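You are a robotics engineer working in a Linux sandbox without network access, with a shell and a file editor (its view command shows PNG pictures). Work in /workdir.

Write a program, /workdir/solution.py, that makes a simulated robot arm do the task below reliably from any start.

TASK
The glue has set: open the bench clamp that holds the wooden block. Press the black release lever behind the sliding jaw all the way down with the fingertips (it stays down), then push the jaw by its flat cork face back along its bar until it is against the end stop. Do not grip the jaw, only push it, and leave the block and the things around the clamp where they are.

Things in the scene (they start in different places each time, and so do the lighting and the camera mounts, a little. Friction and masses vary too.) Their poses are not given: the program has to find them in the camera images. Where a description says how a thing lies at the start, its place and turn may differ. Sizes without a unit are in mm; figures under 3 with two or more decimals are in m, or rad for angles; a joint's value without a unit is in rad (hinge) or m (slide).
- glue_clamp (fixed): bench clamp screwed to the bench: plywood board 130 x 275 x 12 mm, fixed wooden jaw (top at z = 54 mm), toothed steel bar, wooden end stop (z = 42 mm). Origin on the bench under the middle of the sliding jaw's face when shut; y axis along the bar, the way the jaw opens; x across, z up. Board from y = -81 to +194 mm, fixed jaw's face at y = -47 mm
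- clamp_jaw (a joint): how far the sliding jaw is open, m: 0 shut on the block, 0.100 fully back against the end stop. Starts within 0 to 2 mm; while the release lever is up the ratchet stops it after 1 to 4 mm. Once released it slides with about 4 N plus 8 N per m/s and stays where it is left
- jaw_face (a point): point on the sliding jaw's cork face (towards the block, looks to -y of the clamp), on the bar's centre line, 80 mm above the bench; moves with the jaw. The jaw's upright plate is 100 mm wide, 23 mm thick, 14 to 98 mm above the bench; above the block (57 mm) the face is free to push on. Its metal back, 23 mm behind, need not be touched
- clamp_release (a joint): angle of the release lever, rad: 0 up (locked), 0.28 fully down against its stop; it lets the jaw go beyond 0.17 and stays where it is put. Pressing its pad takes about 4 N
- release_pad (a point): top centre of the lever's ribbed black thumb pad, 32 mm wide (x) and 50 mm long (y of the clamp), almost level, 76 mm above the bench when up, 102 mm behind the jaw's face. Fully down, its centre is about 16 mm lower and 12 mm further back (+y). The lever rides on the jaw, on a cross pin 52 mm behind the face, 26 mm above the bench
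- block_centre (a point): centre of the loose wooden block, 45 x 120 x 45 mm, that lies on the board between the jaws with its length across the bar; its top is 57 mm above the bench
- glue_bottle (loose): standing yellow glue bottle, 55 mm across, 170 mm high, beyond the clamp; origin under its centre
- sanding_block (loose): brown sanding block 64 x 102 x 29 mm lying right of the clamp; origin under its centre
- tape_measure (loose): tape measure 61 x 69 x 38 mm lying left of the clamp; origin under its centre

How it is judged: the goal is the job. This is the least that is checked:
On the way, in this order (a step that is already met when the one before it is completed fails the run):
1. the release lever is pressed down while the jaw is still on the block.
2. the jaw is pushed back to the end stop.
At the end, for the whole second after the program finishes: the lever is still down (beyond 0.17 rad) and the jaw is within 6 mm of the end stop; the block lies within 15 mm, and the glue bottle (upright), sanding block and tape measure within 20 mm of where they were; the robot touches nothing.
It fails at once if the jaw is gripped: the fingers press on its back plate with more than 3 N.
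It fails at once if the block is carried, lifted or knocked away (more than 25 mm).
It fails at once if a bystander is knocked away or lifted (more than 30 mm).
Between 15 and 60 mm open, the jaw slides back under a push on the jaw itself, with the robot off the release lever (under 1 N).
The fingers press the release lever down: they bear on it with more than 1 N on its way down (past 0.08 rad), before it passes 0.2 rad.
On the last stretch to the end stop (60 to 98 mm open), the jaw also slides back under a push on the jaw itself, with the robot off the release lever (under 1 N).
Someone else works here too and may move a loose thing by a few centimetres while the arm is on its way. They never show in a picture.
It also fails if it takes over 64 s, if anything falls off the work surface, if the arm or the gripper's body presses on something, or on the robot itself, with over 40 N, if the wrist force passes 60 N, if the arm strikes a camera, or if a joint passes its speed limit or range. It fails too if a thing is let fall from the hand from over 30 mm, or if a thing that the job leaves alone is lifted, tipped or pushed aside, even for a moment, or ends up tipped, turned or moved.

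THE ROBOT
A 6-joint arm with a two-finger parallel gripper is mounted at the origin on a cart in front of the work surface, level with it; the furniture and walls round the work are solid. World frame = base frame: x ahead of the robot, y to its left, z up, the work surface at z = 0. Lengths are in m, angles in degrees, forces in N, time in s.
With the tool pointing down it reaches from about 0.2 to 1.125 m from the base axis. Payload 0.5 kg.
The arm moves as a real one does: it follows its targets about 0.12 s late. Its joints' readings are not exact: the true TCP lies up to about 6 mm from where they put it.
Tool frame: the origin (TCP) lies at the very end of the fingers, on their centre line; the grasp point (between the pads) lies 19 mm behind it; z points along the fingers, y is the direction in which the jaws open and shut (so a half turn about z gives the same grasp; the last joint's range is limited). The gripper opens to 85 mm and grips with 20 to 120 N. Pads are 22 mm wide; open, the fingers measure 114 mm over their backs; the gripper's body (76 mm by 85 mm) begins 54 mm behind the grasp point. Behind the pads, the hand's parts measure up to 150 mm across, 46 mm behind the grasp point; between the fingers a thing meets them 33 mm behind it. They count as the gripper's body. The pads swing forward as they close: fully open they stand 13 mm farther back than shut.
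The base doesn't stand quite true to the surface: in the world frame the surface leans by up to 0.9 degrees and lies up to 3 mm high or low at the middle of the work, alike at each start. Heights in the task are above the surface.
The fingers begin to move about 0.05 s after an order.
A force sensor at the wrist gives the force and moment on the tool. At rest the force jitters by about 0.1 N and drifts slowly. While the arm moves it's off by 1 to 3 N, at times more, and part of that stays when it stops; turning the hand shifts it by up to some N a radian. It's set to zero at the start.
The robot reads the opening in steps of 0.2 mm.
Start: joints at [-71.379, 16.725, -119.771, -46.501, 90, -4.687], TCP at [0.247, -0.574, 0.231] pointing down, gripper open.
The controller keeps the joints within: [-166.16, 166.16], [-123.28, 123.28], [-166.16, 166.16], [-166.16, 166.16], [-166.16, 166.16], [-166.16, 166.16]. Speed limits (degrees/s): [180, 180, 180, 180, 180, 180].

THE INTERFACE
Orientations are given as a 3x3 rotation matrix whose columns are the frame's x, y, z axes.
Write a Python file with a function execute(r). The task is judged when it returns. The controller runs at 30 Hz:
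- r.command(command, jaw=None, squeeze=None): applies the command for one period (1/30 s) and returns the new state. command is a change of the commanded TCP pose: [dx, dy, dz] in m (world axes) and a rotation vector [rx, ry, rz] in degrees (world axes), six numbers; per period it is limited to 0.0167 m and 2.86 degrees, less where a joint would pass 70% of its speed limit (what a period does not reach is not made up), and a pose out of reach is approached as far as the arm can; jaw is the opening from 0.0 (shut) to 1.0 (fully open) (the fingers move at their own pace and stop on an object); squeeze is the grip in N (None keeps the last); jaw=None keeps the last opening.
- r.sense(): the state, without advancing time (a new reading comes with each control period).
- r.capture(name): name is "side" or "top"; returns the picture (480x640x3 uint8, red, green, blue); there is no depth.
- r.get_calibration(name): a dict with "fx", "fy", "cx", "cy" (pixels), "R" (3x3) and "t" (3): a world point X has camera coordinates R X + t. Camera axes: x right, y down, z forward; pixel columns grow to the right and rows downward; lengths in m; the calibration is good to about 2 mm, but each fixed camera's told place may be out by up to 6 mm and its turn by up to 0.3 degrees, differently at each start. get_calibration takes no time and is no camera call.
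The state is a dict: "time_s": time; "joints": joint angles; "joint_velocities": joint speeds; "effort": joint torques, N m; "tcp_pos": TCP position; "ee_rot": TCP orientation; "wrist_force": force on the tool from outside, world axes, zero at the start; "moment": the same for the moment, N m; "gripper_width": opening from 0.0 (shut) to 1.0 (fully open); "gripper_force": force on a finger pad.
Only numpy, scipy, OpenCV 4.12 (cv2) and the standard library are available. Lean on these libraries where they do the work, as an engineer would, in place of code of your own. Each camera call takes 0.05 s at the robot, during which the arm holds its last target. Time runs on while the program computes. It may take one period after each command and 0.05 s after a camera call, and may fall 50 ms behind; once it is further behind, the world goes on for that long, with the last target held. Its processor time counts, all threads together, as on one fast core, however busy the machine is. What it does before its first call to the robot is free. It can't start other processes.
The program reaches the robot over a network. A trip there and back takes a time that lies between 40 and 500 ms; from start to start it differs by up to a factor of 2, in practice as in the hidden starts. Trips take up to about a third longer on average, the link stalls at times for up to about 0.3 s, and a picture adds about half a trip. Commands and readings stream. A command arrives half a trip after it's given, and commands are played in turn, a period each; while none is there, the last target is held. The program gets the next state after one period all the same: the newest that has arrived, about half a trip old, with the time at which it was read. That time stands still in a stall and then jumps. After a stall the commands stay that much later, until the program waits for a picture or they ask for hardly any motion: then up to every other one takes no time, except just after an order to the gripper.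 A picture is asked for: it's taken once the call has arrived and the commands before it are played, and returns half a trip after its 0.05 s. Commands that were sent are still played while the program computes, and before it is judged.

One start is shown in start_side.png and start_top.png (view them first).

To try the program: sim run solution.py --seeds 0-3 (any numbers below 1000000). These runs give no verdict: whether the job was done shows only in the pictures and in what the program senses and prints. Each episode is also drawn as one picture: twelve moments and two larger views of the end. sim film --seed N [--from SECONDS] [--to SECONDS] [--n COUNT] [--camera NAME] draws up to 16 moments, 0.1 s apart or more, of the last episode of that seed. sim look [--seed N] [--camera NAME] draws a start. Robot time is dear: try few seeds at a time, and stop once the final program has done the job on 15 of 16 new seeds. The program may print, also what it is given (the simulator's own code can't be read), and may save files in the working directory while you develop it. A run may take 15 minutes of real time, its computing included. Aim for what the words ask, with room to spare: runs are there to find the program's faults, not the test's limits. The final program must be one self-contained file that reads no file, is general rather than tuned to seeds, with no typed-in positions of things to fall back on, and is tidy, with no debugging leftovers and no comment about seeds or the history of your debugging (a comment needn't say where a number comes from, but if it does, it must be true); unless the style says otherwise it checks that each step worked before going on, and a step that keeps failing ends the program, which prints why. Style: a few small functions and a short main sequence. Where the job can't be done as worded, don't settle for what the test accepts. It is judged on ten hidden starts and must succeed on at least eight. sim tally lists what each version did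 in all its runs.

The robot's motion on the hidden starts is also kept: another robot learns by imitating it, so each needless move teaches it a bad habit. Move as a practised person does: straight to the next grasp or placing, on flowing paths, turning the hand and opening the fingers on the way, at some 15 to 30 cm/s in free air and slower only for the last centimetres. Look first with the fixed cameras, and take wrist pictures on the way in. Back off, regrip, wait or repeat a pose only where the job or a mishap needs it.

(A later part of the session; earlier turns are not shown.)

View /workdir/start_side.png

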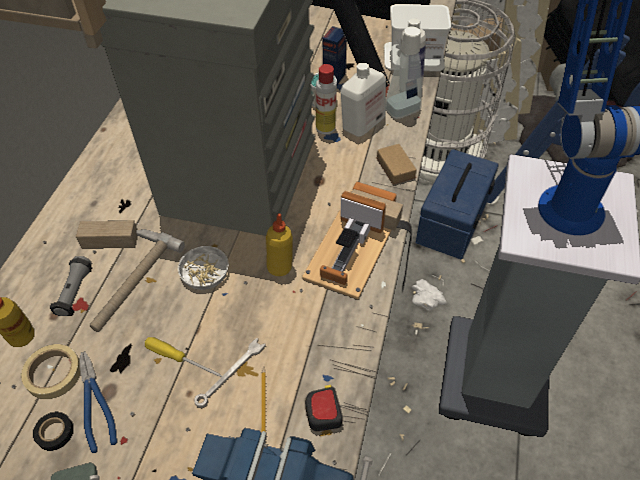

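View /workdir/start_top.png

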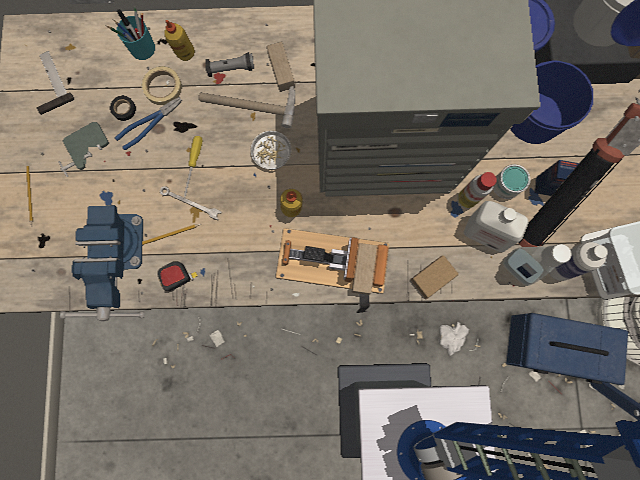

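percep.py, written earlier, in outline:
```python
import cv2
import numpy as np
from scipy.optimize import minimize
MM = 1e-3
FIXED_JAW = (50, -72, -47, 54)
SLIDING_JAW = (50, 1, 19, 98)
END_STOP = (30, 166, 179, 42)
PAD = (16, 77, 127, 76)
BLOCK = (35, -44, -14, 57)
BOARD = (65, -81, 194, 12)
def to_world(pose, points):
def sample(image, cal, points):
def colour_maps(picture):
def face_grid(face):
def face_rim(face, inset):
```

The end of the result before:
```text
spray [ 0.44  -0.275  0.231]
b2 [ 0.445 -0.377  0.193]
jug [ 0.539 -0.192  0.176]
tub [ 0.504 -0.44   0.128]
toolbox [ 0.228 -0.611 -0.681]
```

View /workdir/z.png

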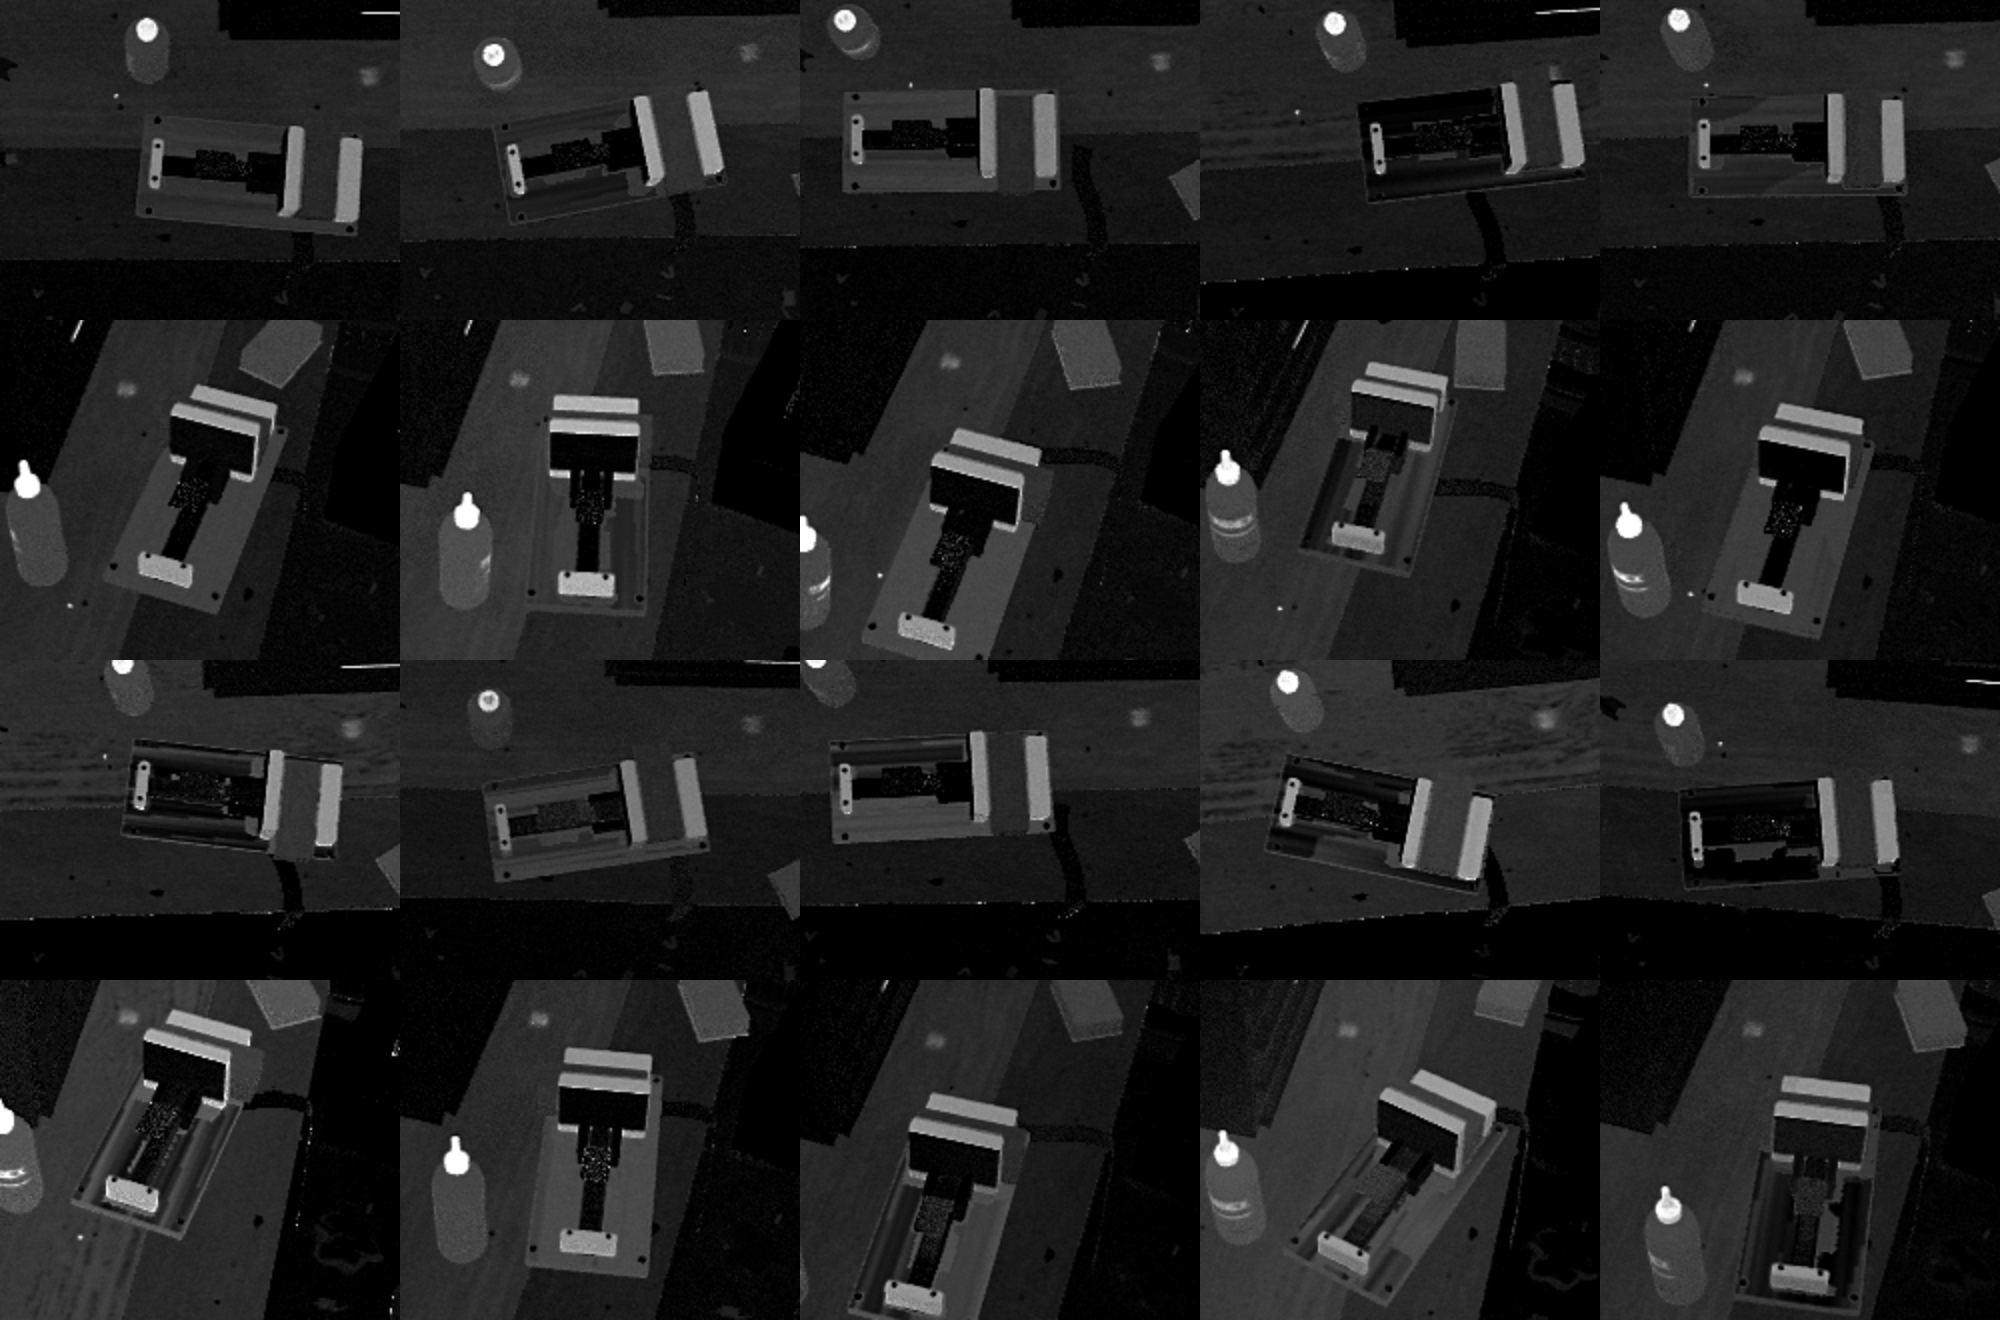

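```bash
cd /workdir; cat > percep.py <<'E'
"""Open the bench clamp: press its release lever down, then push the jaw back to the end stop."""
from itertools import permutations, product

import cv2
import numpy as np
from scipy.optimize import minimize
from scipy.spatial.transform import Rotation

MM = 1e-3
DT = 1 / 30

# The clamp as boxes in its own frame: half width, y range, z range (mm), is orange, slides.
PARTS = [
    (50, (-72, -47), (12, 54), True, False),   # fixed jaw
    (50, (-46, -1), (12, 57), False, False),   # block
    (50, (1, 19), (14, 98), True, True),       # sliding jaw
    (50, (19, 23), (32, 98), False, True),     # its metal back
    (24, (23, 62), (14, 52), False, True),     # its carriage
    (30, (166, 179), (12, 42), True, False),   # end stop
]


class Failure(Exception):
    """A step did not work."""


# ---------------------------------------------------------------- seeing

def to_world(pose, points):
    """Clamp-frame points (mm) in the world (m), for the clamp pose (x, y, yaw)."""
    c, s = np.cos(pose[2]), np.sin(pose[2])
    return MM * np.asarray(points) @ [[c, s, 0], [-s, c, 0], [0, 0, 1]] + [pose[0], pose[1], 0]


class View:
    """One camera's picture, reduced to how orange each pixel is (0 to 1)."""

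    def __init__(self, r, name):
        red, green, blue = cv2.split(r.capture(name).astype(np.float32) + 1)
        self.orange = np.clip(((red - green) / (red + green) - 0.12) / 0.08, 0, 1) * (green > blue)
        cal = r.get_calibration(name)
        self.rot, self.shift = np.asarray(cal["R"]), np.asarray(cal["t"])
        self.focal, self.centre = np.array([cal["fx"], cal["fy"]]), np.array([cal["cx"], cal["cy"]])
        self.eye = -self.rot.T @ self.shift

    def project(self, points):
        local = points @ self.rot.T + self.shift
        return local[..., :2] / local[..., 2:] * self.focal + self.centre

    def locate(self, pixel, height):
        ray = np.append((pixel - self.centre) / self.focal, 1) @ self.rot
        return self.eye + ray * (height - self.eye[2]) / ray[2]

    def match(self, pose, opening=0.0):
        """Overlap (0 to 1) of the orange in the picture with that of the clamp drawn at this pose."""
        boxes = to_world(pose, [list(product((-half, half), np.add(ys, opening * slides), zs))
                                for half, ys, zs, _, slides in PARTS])
        pixels = self.project(boxes)
        low = np.maximum(pixels.min(axis=(0, 1)).astype(int) - 5, 0)
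        high = np.maximum(pixels.max(axis=(0, 1)).astype(int) + 6, 0)
        seen = self.orange[low[1]:high[1], low[0]:high[0]]
        if seen.size == 0:
            return 0.0
        fine = 4
        drawn = np.zeros(np.multiply(seen.shape, fine), np.uint8)
        order = list(range(len(PARTS)))
        if (self.eye - boxes[2].mean(axis=0)) @ (boxes[-1, 0] - boxes[-1, 2]) > 0:
            order.reverse()
        for i in order:
            outline = cv2.convexHull(np.int32(16 * ((pixels[i] - low + 0.5) * fine - 0.5)))
            cv2.fillConvexPoly(drawn, outline, 255 * PARTS[i][3], shift=4)
        drawn = cv2.resize(drawn, seen.shape[::-1], interpolation=cv2.INTER_AREA) / np.float32(255)
        return 2 * np.sum(drawn * seen) / (np.sum(drawn ** 2) + np.sum(seen ** 2) + 1)

    def refine(self, pose):
        simplex = pose + np.vstack([np.zeros(3), np.diag([8 * MM, 8 * MM, 0.04])])
        fit = minimize(lambda p: -self.match(p), pose, method="Nelder-Mead",
                       options={"initial_simplex": simplex, "xatol": 5e-4, "fatol": 1e-3, "maxfev": 150})
        return fit.x, -fit.fun


def candidate_poses(view):
    """A clamp pose for each pair of orange patches as far apart as the fixed jaw and the end stop."""
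    _, _, stats, centres = cv2.connectedComponentsWithStats(np.uint8(view.orange > 0.6))
    spots = [view.locate(c, 45 * MM) for c, area in zip(centres, stats[:, cv2.CC_STAT_AREA]) if 50 < area < 1500]
    jaw_y, stop_y = np.mean(PARTS[0][1]) * MM, np.mean(PARTS[-1][1]) * MM
    for jaw, stop in permutations(spots, 2):
        length = np.linalg.norm(stop - jaw)
        if abs(length - (stop_y - jaw_y)) < 20 * MM:
            along = (stop - jaw) / length
            yield np.append((jaw - jaw_y * along)[:2], np.arctan2(-along[0], along[1]))
E
cat > t3.py <<'E'
import pickle,glob,time
from percep import *
class R:
    def __init__(s,d):s.d=d
    def capture(s,n):return s.d[n][0]
    def get_calibration(s,n):return s.d[n][1]
np.set_printoptions(precision=4,suppress=True)
for f in sorted(glob.glob('data/g*')):
    r=R(pickle.load(open(f,'rb')));t=time.process_time()
    a,b=View(r,'top'),View(r,'side')
    c=list(candidate_poses(a));sc=sorted([round(float(a.match(p)),2) for p in c])[::-1]
    p,s=a.refine(max(c,key=a.match));q,s2=b.refine(p)
    t=time.process_time()-t
    red,green,blue=cv2.split(r.capture('top').astype('f4')+1)
    cap=[cc for cc,st in zip(*cv2.connectedComponentsWithStats(np.uint8((red-green)/(red+green)>.3))[:1:-1]) if 40<st[4]<300]
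    loc=[(a.locate(x,.15)-to_world(p,[0,0,0]))@np.array([to_world(p,e)-to_world(p,[0,0,0]) for e in np.eye(3)*1000]).T*1000 for x in cap]
    print(sc[:3],p,round(s,2),(q-p)*[1e3,1e3,57.3],round(s2,2),round(t,2),min(loc,key=np.linalg.norm).round())
E
python3 t3.py
```

```text
[0.82, 0.39, 0.31] [ 0.4618  0.145  -0.0974] 0.92 [-6.2641 12.3626  0.6356] 0.89 0.04 [135. 195. 150.]
[0.85, 0.33, 0.33] [0.4673 0.1807 0.1657] 0.93 [ 3.1095 -8.0565  0.2474] 0.91 0.03 [117. 170. 150.]
[0.81, 0.34, 0.29] [0.4915 0.2564 0.0017] 0.86 [1.1609 2.0894 0.1481] 0.9 0.03 [122. 174. 150.]
[0.84, 0.3] [0.5082 0.1007 0.0397] 0.92 [7.5295 5.4457 0.9076] 0.86 0.02 [128. 205. 150.]
[0.83, 0.3, 0.23] [ 0.4851  0.1996 -0.0177] 0.89 [ 4.0062 12.1787  0.2753] 0.89 0.03 [129. 194. 150.]
[0.85, 0.33] [ 0.4924  0.1508 -0.1551] 0.92 [4.3021 2.546  0.5994] 0.88 0.03 [120. 205. 150.]
[0.22, 0.21] [0.5717 0.3321 2.5574] 0.22 [24.9253 24.2509 -3.8637] 0.14 0.03 [-200. -307.  150.]
[0.84, 0.34, 0.31] [0.5065 0.2439 0.0342] 0.9 [1.1135 4.9382 0.1682] 0.87 0.02 [134. 192. 150.]
[0.85, 0.32, 0.32] [ 0.4574  0.2167 -0.3023] 0.89 [ 1.3275 -7.562   0.4746] 0.85 0.04 [120. 191. 150.]
[0.83, 0.33, 0.31] [0.4724 0.218  0.1465] 0.9 [-6.2654 13.2932  0.5589] 0.82 0.03 [124. 183. 150.]
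```

```bash
cd /workdir; cat > t4.py <<'E'
exec(open('t3.py').read().split('for f in')[0])
for f in sorted(glob.glob('data/g*')):
    r=R(pickle.load(open(f,'rb')))
    for n in('top','side'):
        im=r.capture(n).astype('f4')+1;o=(im[...,0]-im[...,1])/(im[...,0]+im[...,1]);o2=(im[...,0]-im[...,1])/(im[...,0]-im[...,2]+1e-3)
        sl=np.s_[220:300,230:400] if n=='top' else np.s_[190:320,310:410]
        print(n,np.histogram(o[sl],np.arange(.06,.31,.02))[0],end='')
    v=View(r,'top');st=cv2.connectedComponentsWithStats(np.uint8(v.orange>.6))[2]
    print([int(s[4]) for s in st if 230<s[0]<400 and 210<s[1]<300])
E
python3 t4.py
```

```text
top [2458  268   40   39   58   94  640   79   20    3    0    0]side [1313 2911  117   71   50   35  100  570  191   50   32   15][3, 293, 424, 11, 91]
top [3615  255   66   54   49   43   46  451  255   44   13    2]side [3449 1664  101   62   57   40   35   55  224  480  110   30][1, 1, 411, 325, 108]
top [1612 1219   59   61   59  470  266   46    9    2    0    0]side [1980 1914  522   67   57   61  164  621  113   34   15    9][1, 1, 263, 364, 98]
top [531 128  28  21  23  50 297  87  24   5   0   1]side [2860  649   73   60   95  133  112  307   54   14   10    0][305, 408, 2, 79, 21]
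top [1794  227   52   52   71  158  578   58   12    2    0    0]side [2067 2208   62   58   49   41  230  609   91   26   15    8][1, 285, 401, 97]
top [2484  308  203   99   54   45  223  462   51   12    3    4]side [3040 1178  393  299   81   21   21   77  288   98   47   27][290, 2, 112, 385]
top [1268 1204   80   57  110  616   34    0    0    0    0    0]side [1637 1748 1572   68   52   70  374  454   79   25    8    7][225, 21, 2, 10, 1, 53, 5, 8, 1, 3, 5, 1, 1, 3, 2, 9, 6, 1, 5]
top [ 516 1237  437   46   49   89  519  133   31    6    2    0]side [ 736 1034  496   75   71   60  456  265   26    9    5    0][293, 406, 106]
top [3463  674  217   51   28   49  100  551  121   31    9    1]side [3628 3216 1022   70  114  168   96  520  182   17    2    2][2, 119, 302, 427]
top [1188  264   62   42   43   89  555  107   29   10    0    1]side [3744  384   86  152  132   80  299  409   30    6    6    0][2, 288, 386, 96]
```

```bash
cd /workdir; python3 - <<'E'
s=open('percep.py').read()
s=s.replace("- 0.12) / 0.08, 0, 1)","- 0.10) / 0.10, 0, 1)")
s=s.replace("return 2 * np.sum(drawn * seen) / (np.sum(drawn ** 2) + np.sum(seen ** 2) + 1)","return float(cv2.matchTemplate(seen, drawn, cv2.TM_CCOEFF_NORMED)[0, 0]) if drawn.any() else 0.0")
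s=s.replace('"""Overlap (0 to 1) of','"""Correlation of')
s=s[:s.index('    _, _, stats')]+'''    jaw_y, stop_y = np.mean(PARTS[0][1]) * MM, np.mean(PARTS[-1][1]) * MM
    for level in (0.25, 0.45, 0.7):  # glare can wash the colour out
        _, _, stats, centres = cv2.connectedComponentsWithStats(np.uint8(view.orange > level))
        areas = stats[:, cv2.CC_STAT_AREA]
        spots = [view.locate(c, 45 * MM) for c in centres[(areas > 40) & (areas < 1500)]]
        for jaw, stop in permutations(spots, 2):
            length = np.linalg.norm(stop - jaw)
            if abs(length - (stop_y - jaw_y)) < 20 * MM:
                along = (stop - jaw) / length
                yield np.append((jaw - jaw_y * along)[:2], np.arctan2(-along[0], along[1]))
'''
open('percep.py','w').write(s)
E
sed -i 's/sc\[:3\]/sc[:5],len(sc)/' t3.py; python3 t3.py
```

```text
[0.84, 0.83, 0.82, 0.38, 0.38] 14 [ 0.4618  0.145  -0.0984] 0.93 [-6.3366 12.1029  0.446 ] 0.88 0.12 [135. 195. 150.]
[0.85, 0.84, 0.83, 0.33, 0.33] 18 [0.4667 0.1807 0.1673] 0.93 [ 3.1219 -8.3432  0.0828] 0.9 0.11 [118. 169. 150.]
[0.89, 0.88, 0.85, 0.32, 0.32] 18 [ 0.491   0.2564 -0.0008] 0.92 [2.2141 1.952  0.248 ] 0.9 0.13 [122. 174. 150.]
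[0.83, 0.83, 0.82, 0.2, 0.2] 6 [0.5079 0.1007 0.0389] 0.92 [8.0093 5.3221 0.845 ] 0.86 0.1 [128. 205. 150.]
[0.84, 0.84, 0.84, 0.27, 0.21] 14 [ 0.4852  0.1996 -0.0188] 0.91 [ 3.9283 12.1425  0.4132] 0.88 0.13 [128. 194. 150.]
[0.83, 0.83, 0.83, 0.22, 0.22] 6 [ 0.4924  0.1508 -0.1515] 0.92 [4.2561 2.7307 0.8878] 0.87 0.11 [121. 205. 150.]
[0.79, 0.79, 0.24, 0.23, 0.23] 12 [0.4751 0.1904 0.1745] 0.88 [-0.3232  6.35   -0.447 ] 0.89 0.11 [  94. -369.  150.]
[0.85, 0.85, 0.85, 0.32, 0.32] 12 [0.5073 0.244  0.0408] 0.92 [0.8381 4.4059 0.3733] 0.88 0.12 [134. 191. 150.]
[0.86, 0.85, 0.85, 0.58, 0.28] 26 [ 0.4573  0.2165 -0.2985] 0.9 [ 0.9414 -7.6101  0.1109] 0.86 0.13 [121. 190. 150.]
[0.85, 0.85, 0.83, 0.29, 0.29] 18 [0.4709 0.2178 0.1523] 0.92 [-6.7407 12.9167  0.1453] 0.84 0.12 [127. 183. 150.]
```

```bash
cd /workdir; cat percep.py > probe.py; cat >> probe.py <<'E'

from scipy.interpolate import BPoly
import pickle
LOG=[]
class Arm:
    def __init__(self, r):
        self.r=r; self.state=r.sense(); self.target=np.array(self.state['tcp_pos']); self.tag=0
    def step(self, target, turn=np.zeros(3)):
        self.state=self.r.command(np.r_[target-self.target,turn],jaw=0.0); self.target=np.array(target)
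        s=self.state
        LOG.append(np.r_[self.tag,s['time_s'],self.target,s['tcp_pos'],s['wrist_force'],s['joints']])
    def glide(self, pts, speed, turn=np.zeros(3)):
        c=BPoly(np.array([self.target,*pts])[:,None],[0,1])(np.linspace(0,1,200))
        arc=np.r_[0,np.cumsum(np.linalg.norm(np.diff(c,axis=0),axis=1))]
        n=int(arc[-1]/speed/DT*1.57+8); u=(1-np.cos(np.linspace(0,np.pi,n+1)))/2
        for a,b in zip(u,u[1:]): self.step(np.array([np.interp(b*arc[-1],arc,k) for k in c.T]),turn*(b-a))
def execute(r):
    a,b=View(r,'top'),View(r,'side')
    p,_=a.refine(max(candidate_poses(a),key=a.match));q,_=b.refine(p);pose=.6*p+.4*q
    W=lambda y,z:to_world(pose,[0,y,z])
    arm=Arm(r); along=(W(1,0)-W(0,0))/MM
    goal=np.array([-along,np.cross([0,0,-1],-along),[0,0,-1]]).T
    turn=Rotation.from_matrix(goal@arm.state['ee_rot'].T).as_rotvec(degrees=True)
    arm.glide([W(60,260),W(98,200),W(98,92)],.3,turn)
    def creep(d,L,v,fmax):
        for i in range(15): arm.step(arm.target)
        f0=arm.state['wrist_force'].copy()
        for i in range(int(L/v/DT)):
            arm.step(arm.target+d*v*DT)
            if -(arm.state['wrist_force']-f0)@d>fmax:break
        for i in range(15): arm.step(arm.target)
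    arm.tag=1; creep(.6*along+[0,0,-.8],.055,.008,9)
    arm.tag=2; arm.glide([W(112,150),W(-32,160),W(-32,75)],.2)
    arm.tag=3; creep(along,.1,.025,12); arm.tag=4; creep(along,.04,.008,9)
    arm.tag=5; arm.glide([arm.target-along*.02,W(65,160)],.2)
    v=View(r,'side'); print([(o,round(v.match(q,o),2)) for o in range(88,110,2)])
    pickle.dump((pose,np.array(LOG)),open('log.pkl','wb'))
E
sim run probe.py --seeds 0
cat > pl.py <<'E'
import pickle,numpy as np,sys
pose,L=pickle.load(open(sys.argv[1],'rb'));c,s=np.cos(pose[2]),np.sin(pose[2]);R=np.array([[c,-s,0],[s,c,0],[0,0,1]]);o=[pose[0],pose[1],0]
np.set_printoptions(precision=1,suppress=True,linewidth=200)
for l in L[::int(sys.argv[2])]: print(int(l[0]),'%.2f'%l[1],(l[2:5]-o)@R*1e3,(l[5:8]-o)@R*1e3,l[8:11]@R)
E
python3 pl.py log.pkl 4
```

```text
seed 0: ran (27.61 s, 0.09 s of it while the program computed)
  peaks (forces smoothed over 0.04 s; joint_speed as a share of its limit): {'wrist_N': 30.3, 'joint_speed': 0.26}
  printed:
    [(88, 0.41), (90, 0.48), (92, 0.55), (94, 0.61), (96, 0.67), (98, 0.7), (100, 0.72), (102, 0.7), (104, 0.64), (106, 0.59), (108, 0.55)]
seed 0 drawn, picture: /workdir/pics/film_11_0.png
1 run
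0 1.18 [-142.4 -739.8  230.1] [-142.5 -739.9  230.1] [ 0.1 -0.2 -0.1]
0 1.32 [-142.  -737.5  230.2] [-142.5 -739.9  230.1] [-0.  -0.1 -0.1]
0 1.45 [-141.1 -732.1  230.4] [-142.5 -739.9  230.1] [-0.  -0.1 -0. ]
0 1.58 [-139.6 -723.6  230.7] [-142.5 -739.9  230.1] [ 0.1 -0.  -0. ]
0 1.72 [-137.5 -712.2  231.1] [-142.5 -739.9  230.1] [ 0.1  0.1 -0.1]
0 1.85 [-135.  -697.9  231.6] [-142.5 -738.6  231.3] [ 0.2 -0.4 -0.2]
0 1.98 [-131.9 -680.7  232.2] [-141.4 -732.2  231.7] [-0.  -0.4 -0. ]
0 2.12 [-128.4 -660.9  232.9] [-139.4 -722.3  232. ] [-0.5 -0.4  0.5]
0 2.25 [-124.4 -638.5  233.6] [-136.8 -709.8  232.5] [ 0.3 -0.2  0.6]
0 2.38 [-120.  -613.6  234.3] [-133.9 -694.6  233.1] [-0.5 -0.8 -0.7]
0 2.52 [-115.2 -586.6  235. ] [-130.6 -676.7  233.7] [-0.7 -0.6 -0.4]
0 2.65 [-110.1 -557.5  235.7] [-127.  -656.2  234.3] [ 0.4 -0.2  0.1]
0 2.78 [-104.6 -526.5  236.4] [-122.9 -633.2  235. ] [ 1.3  0.1 -1.6]
0 2.92 [ -98.9 -493.9  236.9] [-118.4 -607.9  235.8] [ 1.3 -0.1 -0.3]
0 3.04 [ -92.9 -459.9  237.4] [-113.9 -582.2  236.5] [-0.2 -0.4  1.1]
0 3.18 [ -86.7 -424.7  237.7] [-108.4 -550.9  237.2] [-0.1 -0.8 -0.6]
0 3.32 [ -80.4 -388.5  237.8] [-102.9 -519.6  237.9] [ 1.5 -2.1 -0.3]
0 3.45 [ -74.  -351.6  237.7] [ -97.1 -486.7  238.5] [-0.4 -0.3  1.1]
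0 3.58 [ -67.5 -314.3  237.2] [ -90.9 -452.7  239.1] [ 0.  -0.4 -0.2]
0 3.72 [ -61.  -276.8  236.5] [ -84.3 -417.6  239.8] [-0.4 -0.8  0. ]
0 3.85 [ -54.6 -239.3  235.3] [ -77.7 -381.4  240. ] [ 1.5 -0.3  0.2]
0 3.98 [ -48.2 -202.2  233.7] [ -71.3 -344.4  239.8] [-1.  -0.   0.9]
0 4.12 [ -42.  -165.7  231.5] [ -64.8 -307.   239.4] [ 0.9 -1.2  0.2]
0 4.25 [ -35.9 -130.1  228.7] [ -58.8 -269.3  238.3] [ 0.4 -1.4  0.9]
0 4.38 [-30.1 -95.5 225.1] [ -53.3 -231.7  238.2] [-1.7  1.  -0.3]
0 4.51 [-24.6 -62.4 220.6] [ -49.8 -196.8  236.8] [ 0.9  0.2 -0.6]
0 4.65 [-19.4 -31.  214.9] [ -45.3 -158.4  233.4] [ 1.1 -0.2 -0.5]
0 4.78 [-14.7  -1.7 207.9] [ -39.2 -123.5  230.8] [-0.1 -1.  -0.3]
0 4.92 [-10.4  25.1 199.2] [-33.5 -89.6 227.3] [ 0.8 -0.2  0.4]
0 5.04 [ -6.7  48.8 188.4] [-28.3 -59.2 223.1] [ 0.1 -0.8 -0.8]
0 5.18 [ -3.8  68.4 174.9] [-22.9 -26.5 217.2] [ 0.4 -2.2 -0.8]
0 5.32 [ -1.8  82.7 159. ] [-18.1   2.1 210.2] [ 0.9 -0.3 -1.4]
0 5.45 [ -0.7  91.3 142.4] [-13.8  28.2 201.4] [-0.1 -0.2  0.5]
0 5.58 [ -0.2  95.5 126.9] [-10.1  51.  190.3] [-0.3  0.   1. ]
0 5.72 [ -0.   97.2 113.9] [ -7.2  69.6 176.6] [ 0.9 -1.3  1.1]
0 5.85 [ -0.   97.8 103.9] [ -5.3  82.7 160.8] [ 0.7 -0.3 -0.2]
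0 5.98 [-0.  98.  96.8] [ -3.9  90.6 144.8] [1.  0.4 0.6]
0 6.12 [-0.  98.  92.9] [ -1.4  95.4 131. ] [-0.1  0.5  0.2]
1 6.25 [-0. 98. 92.] [  1.   97.6 117.6] [-0.3 -0.5  0.1]
1 6.38 [-0. 98. 92.] [  1.2  97.7 105.8] [ 0.4 -0.4 -0.2]
1 6.52 [-0. 98. 92.] [ 0.6 97.4 97.7] [-0.4 -0.8 -0.5]
1 6.65 [-0. 98. 92.] [ 0.3 97.3 93.9] [ 0.6 -0.2 -0.3]
1 6.78 [-0.  98.3 91.6] [ 0.4 97.3 93.2] [ 0.3  0.  -0. ]
1 6.92 [-0.  99.  90.7] [ 0.4 97.3 93.2] [ 0.3 -0.  -0. ]
1 7.05 [-0.  99.6 89.9] [ 0.4 97.3 93.2] [ 0.3 -0.   0. ]
1 7.18 [ -0.  100.2  89. ] [ 0.4 97.3 93.2] [ 0.2  0.1 -0. ]
1 7.32 [ -0.  100.9  88.2] [ 0.5 97.5 92.8] [ 0.5  0.1 -0. ]
1 7.45 [ -0.  101.5  87.3] [ 0.1 98.1 91.6] [ 0.3  0.1 -0. ]
1 7.58 [ -0.  102.2  86.5] [-0.3 98.6 90.5] [ 0.8 -0.  -0.1]
1 7.72 [ -0.  102.8  85.6] [-0.6 99.1 89.5] [ 0.5  0.1 -0.1]
1 7.85 [ -0.  103.4  84.7] [-0.9 99.6 88.6] [ 0.6 -0.   0.1]
1 7.98 [ -0.  104.1  83.9] [ -1.1 100.1  87.6] [ 0.2 -0.3 -0.1]
1 8.12 [ -0.  104.7  83. ] [ -1.4 100.6  86.6] [0.3 0.  0.1]
1 8.25 [ -0.  105.4  82.2] [ -0.7 101.6  86.1] [ 0.5 -0.4  0.1]
1 8.38 [ -0.  106.   81.3] [ -0.1 102.6  85.5] [ 0.2 -0.3  0.3]
1 8.52 [ -0.  106.6  80.5] [  0.2 103.3  84.8] [0.2 0.  0. ]
1 8.65 [ -0.  107.3  79.6] [  0.3 104.   84. ] [ 0.4 -0.7 -0.3]
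1 8.78 [ -0.  107.9  78.8] [  0.3 104.7  83.2] [ 0.8 -0.1 -0.1]
1 8.91 [ -0.  108.6  77.9] [  0.3 105.3  82.4] [ 0.3 -0.4  0.1]
1 9.04 [ -0.  109.2  77.1] [  0.3 106.   81.5] [ 0.2 -0.4  0.2]
1 9.18 [ -0.  109.8  76.2] [  0.4 106.6  80.6] [ 0.3 -0.3  0.1]
1 9.32 [ -0.  110.5  75.4] [  0.4 107.3  79.8] [ 0.4 -0.3 -0. ]
1 9.45 [ -0.  111.1  74.5] [  0.4 107.9  78.9] [ 0.4 -0.1  0.1]
1 9.58 [ -0.  111.8  73.7] [  0.4 108.6  78.1] [ 0.5 -0.2 -0. ]
1 9.72 [ -0.  112.4  72.8] [  0.4 109.2  77.2] [ 0.1 -0.4 -0.2]
1 9.85 [ -0.  113.   71.9] [  0.4 109.8  76.4] [ 0.4 -0.3  0.3]
1 9.98 [ -0.  113.7  71.1] [  0.4 110.3  75.6] [-0.5 -1.   1.6]
1 10.12 [ -0.  114.3  70.2] [  0.4 110.9  74.8] [ 0.1 -1.1  1.5]
1 10.25 [ -0.  115.   69.4] [  0.4 111.6  73.8] [-0.5 -1.1  1.7]
1 10.38 [ -0.  115.6  68.5] [  0.4 112.2  72.9] [-0.1 -1.4  1.4]
1 10.52 [ -0.  116.2  67.7] [  0.4 112.8  72. ] [ 0.  -1.4  1.4]
1 10.65 [ -0.  116.9  66.8] [  0.4 113.5  71.2] [ 0.2 -1.4  1.7]
1 10.78 [ -0.  117.5  66. ] [  0.5 114.2  70.4] [-0.2 -1.7  1.5]
1 10.91 [ -0.  118.2  65.1] [  0.5 114.8  69.6] [ 0.5 -1.4  1.5]
1 11.05 [ -0.  118.8  64.3] [  0.5 115.5  68.7] [ 0.6 -1.2  1.4]
1 11.18 [ -0.  119.4  63.4] [  0.5 116.2  67.9] [ 0.  -1.2  1.2]
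1 11.32 [ -0.  120.1  62.6] [  0.5 116.8  67. ] [ 0.  -1.6  1.4]
1 11.45 [ -0.  120.7  61.7] [  0.5 117.4  66.2] [ 0.3 -1.6  1.3]
1 11.58 [ -0.  121.4  60.9] [  0.5 118.1  65.3] [ 0.3 -1.4  1.5]
1 11.72 [ -0. 122.  60.] [  0.5 118.8  64.5] [ 0.5 -1.6  1.8]
1 11.85 [ -0.  122.6  59.1] [  0.4 119.5  63.6] [ 0.4 -1.5  1.9]
1 11.98 [ -0.  123.3  58.3] [  0.4 120.1  62.7] [ 0.9 -1.4  1.7]
1 12.12 [ -0.  123.9  57.4] [  0.4 120.7  61.9] [ 0.7 -1.4  1.8]
1 12.25 [ -0.  124.6  56.6] [  0.4 121.4  61. ] [ 0.6 -1.1  1.7]
1 12.38 [ -0.  125.2  55.7] [  0.3 122.   60.1] [ 0.3 -0.9  1.7]
1 12.52 [ -0.  125.8  54.9] [  0.3 122.7  59.3] [ 0.4 -0.9  1.7]
1 12.65 [ -0.  126.5  54. ] [  0.3 123.3  58.4] [ 0.5 -1.1  1.9]
1 12.78 [ -0.  127.1  53.2] [  0.3 123.9  57.6] [ 0.2 -1.1  1.9]
1 12.92 [ -0.  127.8  52.3] [  0.3 124.6  56.7] [ 0.4 -1.4  1.7]
1 13.05 [ -0.  128.4  51.5] [  0.3 125.2  55.9] [ 0.5 -1.4  1.9]
1 13.18 [ -0.  129.   50.6] [  0.4 125.7  55.2] [-0.5 -3.3  5.7]
1 13.32 [ -0.  129.5  50. ] [  0.6 126.2  54.9] [-1.8 -4.6  9.4]
1 13.45 [ -0.  129.5  50. ] [  0.7 127.1  54.6] [-3.7 -4.1 13.1]
1 13.57 [ -0.  129.5  50. ] [  0.9 128.   54.4] [-4.8 -4.4 15.6]
1 13.72 [ -0.  129.5  50. ] [  1.  129.1  54.1] [-6.4 -4.3 19.1]
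2 13.84 [ -0.  129.4  50.5] [  1.  129.7  54.1] [-6.5 -4.4 19.8]
2 13.98 [ -0.  128.5  55.1] [  1.  129.8  54.1] [-6.4 -4.3 19.7]
2 14.12 [ -0.  126.1  63.9] [  1.  129.8  54.1] [-6.2 -4.4 19.6]
2 14.25 [ -0.  121.3  76.2] [  1.  129.8  54.1] [-6.4 -4.3 19.6]
2 14.38 [ -0.  112.8  90.7] [  1.  129.8  54.1] [-6.3 -4.3 19.7]
2 14.52 [ -0.   99.8 105.5] [  0.1 129.3  55.5] [2.1 0.8 1.7]
2 14.65 [ -0.   82.3 118.4] [ -1.1 127.5  63.1] [ 0.2 -0.2 -0.1]
2 14.78 [ -0.   61.2 127.8] [  0.9 122.2  78.6] [0.5 0.3 0.9]
2 14.92 [ -0.   38.2 132.2] [  0.9 111.3  94.9] [ 0.  -0.8 -0.9]
2 15.05 [ -0.   15.4 131. ] [  1.3  96.9 110.1] [-0.2 -0.5  0.8]
2 15.18 [ -0.   -4.6 123.8] [  1.3  78.3 122.5] [0.4 1.1 0. ]
2 15.32 [  0.  -19.4 111.9] [  0.9  55.9 130.7] [-0.5 -0.2 -0.5]
2 15.45 [  0.  -27.7  98.4] [  0.4  32.4 133.6] [1.1 0.8 1.2]
2 15.57 [ -0.  -31.   86.6] [ -0.   11.4 131.3] [ 0.2 -1.2 -0.1]
2 15.72 [  0.  -31.9  78.6] [  1.4  -8.5 126.8] [ 0.9 -0.3  1.4]
2 15.85 [ -0.  -32.   75.1] [  1.4 -21.9 114.8] [ 0.8 -0.2 -0.1]
3 15.98 [ -0. -32.  75.] [  1.3 -29.3 101.5] [ 0.5 -0.4  0.1]
3 16.12 [ -0. -32.  75.] [  1.3 -32.1  90.1] [ 1.  -0.2  0.3]
3 16.25 [ -0. -32.  75.] [  0.9 -32.8  81.2] [ 0.7 -0.6 -0.2]
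3 16.38 [ -0. -32.  75.] [  0.5 -33.   77.2] [-0.  -0.4 -0.1]
3 16.52 [  0.  -28.7  75. ] [  0.5 -33.   76.5] [0.3 0.1 0.1]
3 16.65 [  0.  -25.3  75. ] [  0.5 -33.   76.4] [ 0.4 -0.1  0. ]
3 16.78 [  0. -22.  75.] [  0.5 -33.   76.3] [ 0.3 -0.1  0. ]
3 16.92 [  0.  -18.7  75. ] [  0.5 -33.   76.2] [ 0.5 -0.2 -0. ]
3 17.05 [  0.  -15.3  75. ] [ -0.4 -31.   75.9] [ 0.7 -0.5  0.3]
3 17.18 [  0. -12.  75.] [ -1.8 -27.4  75.5] [-0.1 -0.  -0.1]
3 17.32 [ 0.  -8.7 75. ] [ -1.  -23.1  75.8] [ 0.2 -0.2 -0.1]
3 17.45 [ 0.  -5.3 75. ] [ -0.2 -19.1  76. ] [ 0.2 -0.4 -0.5]
3 17.58 [ 0. -2. 75.] [  0.1 -15.4  76.1] [ 0.4 -0.  -0.5]
3 17.72 [ 0.   1.3 75. ] [  0.1 -13.2  76.2] [-0.4 -4.1 -0. ]
3 17.85 [ 0.   4.7 75. ] [ 0.1 -9.9 76.1] [-1.  -4.   2.8]
3 17.98 [ 0.  8. 75.] [ 0.1 -6.1 76.1] [-1.9 -4.1  3. ]
3 18.12 [ 0.  11.3 75. ] [ 0.2 -2.4 76.1] [-1.3 -4.3  2.8]
3 18.25 [ 0.  14.7 75. ] [ 0.2  1.2 76.1] [-2.1 -5.   2.7]
3 18.38 [ 0. 18. 75.] [ 0.2  4.6 76.1] [-0.9 -4.3  3.2]
3 18.52 [ 0.  21.3 75. ] [ 0.2  8.  76.1] [-1.7 -4.5  2.6]
3 18.65 [ 0.  24.7 75. ] [ 0.2 11.3 76.1] [-1.8 -4.2  2.3]
3 18.78 [ 0. 28. 75.] [ 0.2 14.7 76.1] [-1.6 -4.3  3.2]
3 18.92 [ 0.  31.3 75. ] [ 0.2 18.  76.1] [-1.2 -4.3  2.8]
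3 19.05 [ 0.  34.7 75. ] [ 0.3 21.3 76.2] [-1.6 -4.7  2.8]
3 19.18 [ 0. 38. 75.] [ 0.3 24.7 76.2] [-2.2 -4.5  3.2]
3 19.32 [ 0.  41.3 75. ] [ 0.3 28.  76.2] [-1.7 -4.7  2.3]
3 19.45 [ 0.  44.7 75. ] [ 0.3 31.3 76.2] [-2.  -4.1  2.8]
3 19.58 [ 0. 48. 75.] [ 0.3 34.7 76.2] [-1.3 -4.2  2.7]
3 19.72 [ 0.  51.3 75. ] [ 0.3 38.  76.2] [-1.9 -4.6  2.8]
3 19.85 [ 0.  54.7 75. ] [ 0.3 41.3 76.2] [-1.9 -4.8  2.4]
3 19.98 [ 0. 58. 75.] [ 0.3 44.7 76.2] [-1.5 -4.7  2.9]
3 20.12 [ 0.  61.3 75. ] [ 0.4 48.  76.2] [-1.3 -4.6  2.9]
3 20.25 [ 0.  64.7 75. ] [ 0.4 51.4 76.2] [-1.6 -4.5  2.8]
3 20.38 [ 0. 68. 75.] [ 0.4 54.7 76.2] [-1.3 -4.5  3. ]
3 20.52 [ 0. 68. 75.] [ 0.4 58.  76.2] [-1.6 -4.7  2.9]
3 20.65 [ 0. 68. 75.] [ 0.4 61.4 76.2] [-1.1 -4.6  2.7]
3 20.78 [ 0. 68. 75.] [ 0.4 64.7 76.2] [-1.8 -4.8  3.2]
4 20.92 [ 0. 68. 75.] [ 0.4 67.1 76.2] [-1.4 -4.3  2.5]
4 21.05 [ 0. 68. 75.] [ 0.4 67.4 76.2] [-1.1 -4.2  2.9]
4 21.18 [ 0. 68. 75.] [ 0.4 67.4 76.2] [-1.1 -4.   2.9]
4 21.32 [ 0. 68. 75.] [ 0.4 67.4 76.2] [-1.  -4.   2.8]
4 21.45 [ 0.  68.5 75. ] [ 0.4 67.4 76.2] [-0.8 -4.1  3. ]
4 21.58 [ 0.  69.6 75. ] [ 0.4 67.4 76.2] [-0.9 -4.   2.7]
4 21.72 [ 0.  70.7 75. ] [ 0.4 67.4 76.2] [-0.7 -4.   2.8]
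4 21.85 [ 0.  71.7 75. ] [ 0.4 67.4 76.2] [-0.7 -4.   2.8]
4 21.98 [ 0.  72.8 75. ] [ 0.4 67.7 76.2] [-0.6 -4.2  2.3]
4 22.12 [ 0.  73.9 75. ] [ 0.4 68.8 76.2] [-0.  -4.4  2.3]
4 22.25 [ 0.  74.9 75. ] [ 0.4 70.1 76.2] [-0.8 -4.3  2.9]
4 22.38 [ 0. 76. 75.] [ 0.4 71.3 76.2] [-0.4 -4.   2.9]
4 22.52 [ 0.  77.1 75. ] [ 0.4 72.4 76.2] [-0.4 -3.9  3.1]
4 22.65 [ 0.  78.1 75. ] [ 0.4 73.4 76.2] [-0.4 -4.3  3.1]
4 22.78 [ 0.  79.2 75. ] [ 0.4 74.5 76.2] [-0.1 -4.4  2.7]
4 22.92 [ 0.  80.3 75. ] [ 0.4 75.5 76.2] [-0.1 -4.1  3.3]
4 23.05 [ 0.  81.3 75. ] [ 0.4 76.6 76.2] [-0.3 -4.5  3.5]
4 23.18 [ 0.  82.4 75. ] [ 0.4 77.7 76.2] [-0.3 -4.2  2.9]
4 23.32 [ 0.  83.5 75. ] [ 0.4 78.7 76.3] [ 0.1 -4.2  3.1]
4 23.45 [ 0.  84.5 75. ] [ 0.4 79.8 76.3] [-0.  -4.3  3.3]
4 23.58 [ 0.  85.6 75. ] [ 0.4 80.9 76.3] [ 0.6 -4.1  3.3]
4 23.72 [ 0.  86.7 75. ] [ 0.4 81.2 76.2] [-0.5 -7.7  6.1]
4 23.85 [ 0.  87.7 75. ] [ 0.4 81.2 76.2] [ -1.  -10.3   8.2]
4 23.98 [ 0.  88.8 75. ] [ 0.4 81.2 76.2] [ -1.5 -13.    9.9]
4 24.12 [ 0.  89.1 75. ] [ 0.5 81.3 76.2] [ -2.4 -15.7  12.7]
4 24.25 [ 0.  89.1 75. ] [ 0.5 81.3 76.2] [ -2.6 -18.3  14.5]
4 24.38 [ 0.  89.1 75. ] [ 0.5 81.3 76.2] [ -3.7 -21.2  16.8]
4 24.52 [ 0.  89.1 75. ] [ 0.5 81.3 76.2] [ -4.3 -23.1  19. ]
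5 24.64 [ 0.  84.9 76. ] [ 0.5 81.3 76.2] [ -4.4 -23.1  19.2]
5 24.78 [ 0.  77.2 85. ] [ 0.5 81.3 76.2] [ -4.5 -23.1  19.2]
5 24.92 [  0.   71.7 101.7] [ 0.5 81.3 76.2] [ -4.5 -23.1  19.3]
5 25.05 [  0.   68.2 121.3] [ 0.5 81.3 76.2] [ -4.3 -23.1  19.3]
5 25.18 [  0.   66.3 139.7] [ 0.4 81.1 76.2] [ 4.1 -6.2 -3.1]
5 25.32 [  0.   65.3 153.4] [-0.3 79.1 85. ] [ 0.2 -0.6 -0.5]
5 25.45 [  0.   65.  159.7] [ -0.7  74.2 103. ] [ 0.2 -0.1 -0.5]
```

View /workdir/pics/film_11_0.png

```bash
cd /workdir; sim film --seed 0 --from 9 --to 24.5 --n 4 --camera side
```

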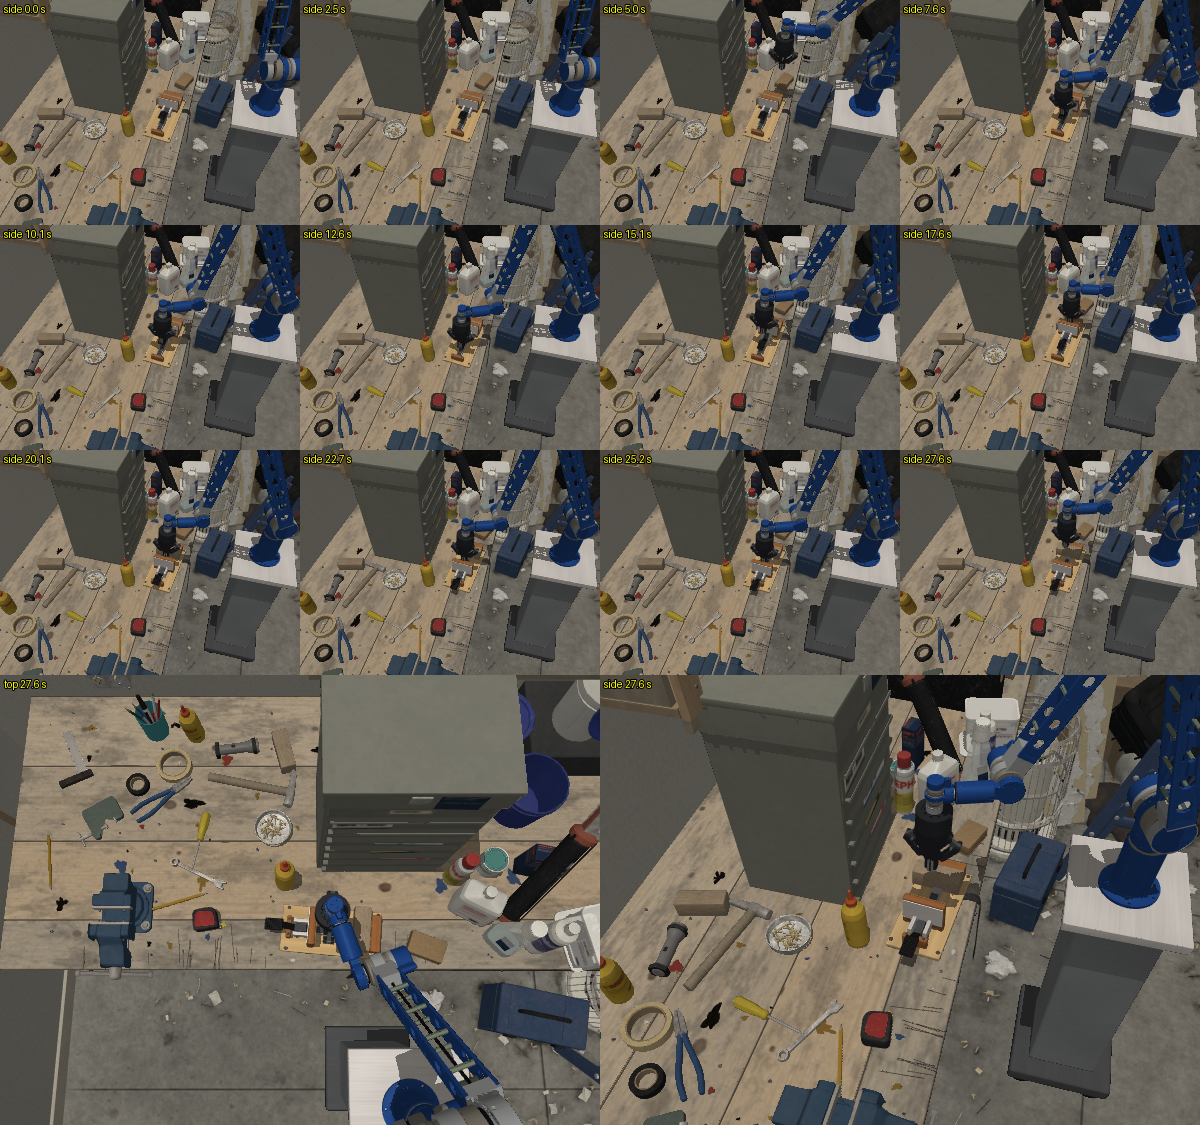

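```text
picture: /workdir/pics/part_0_0.png
```

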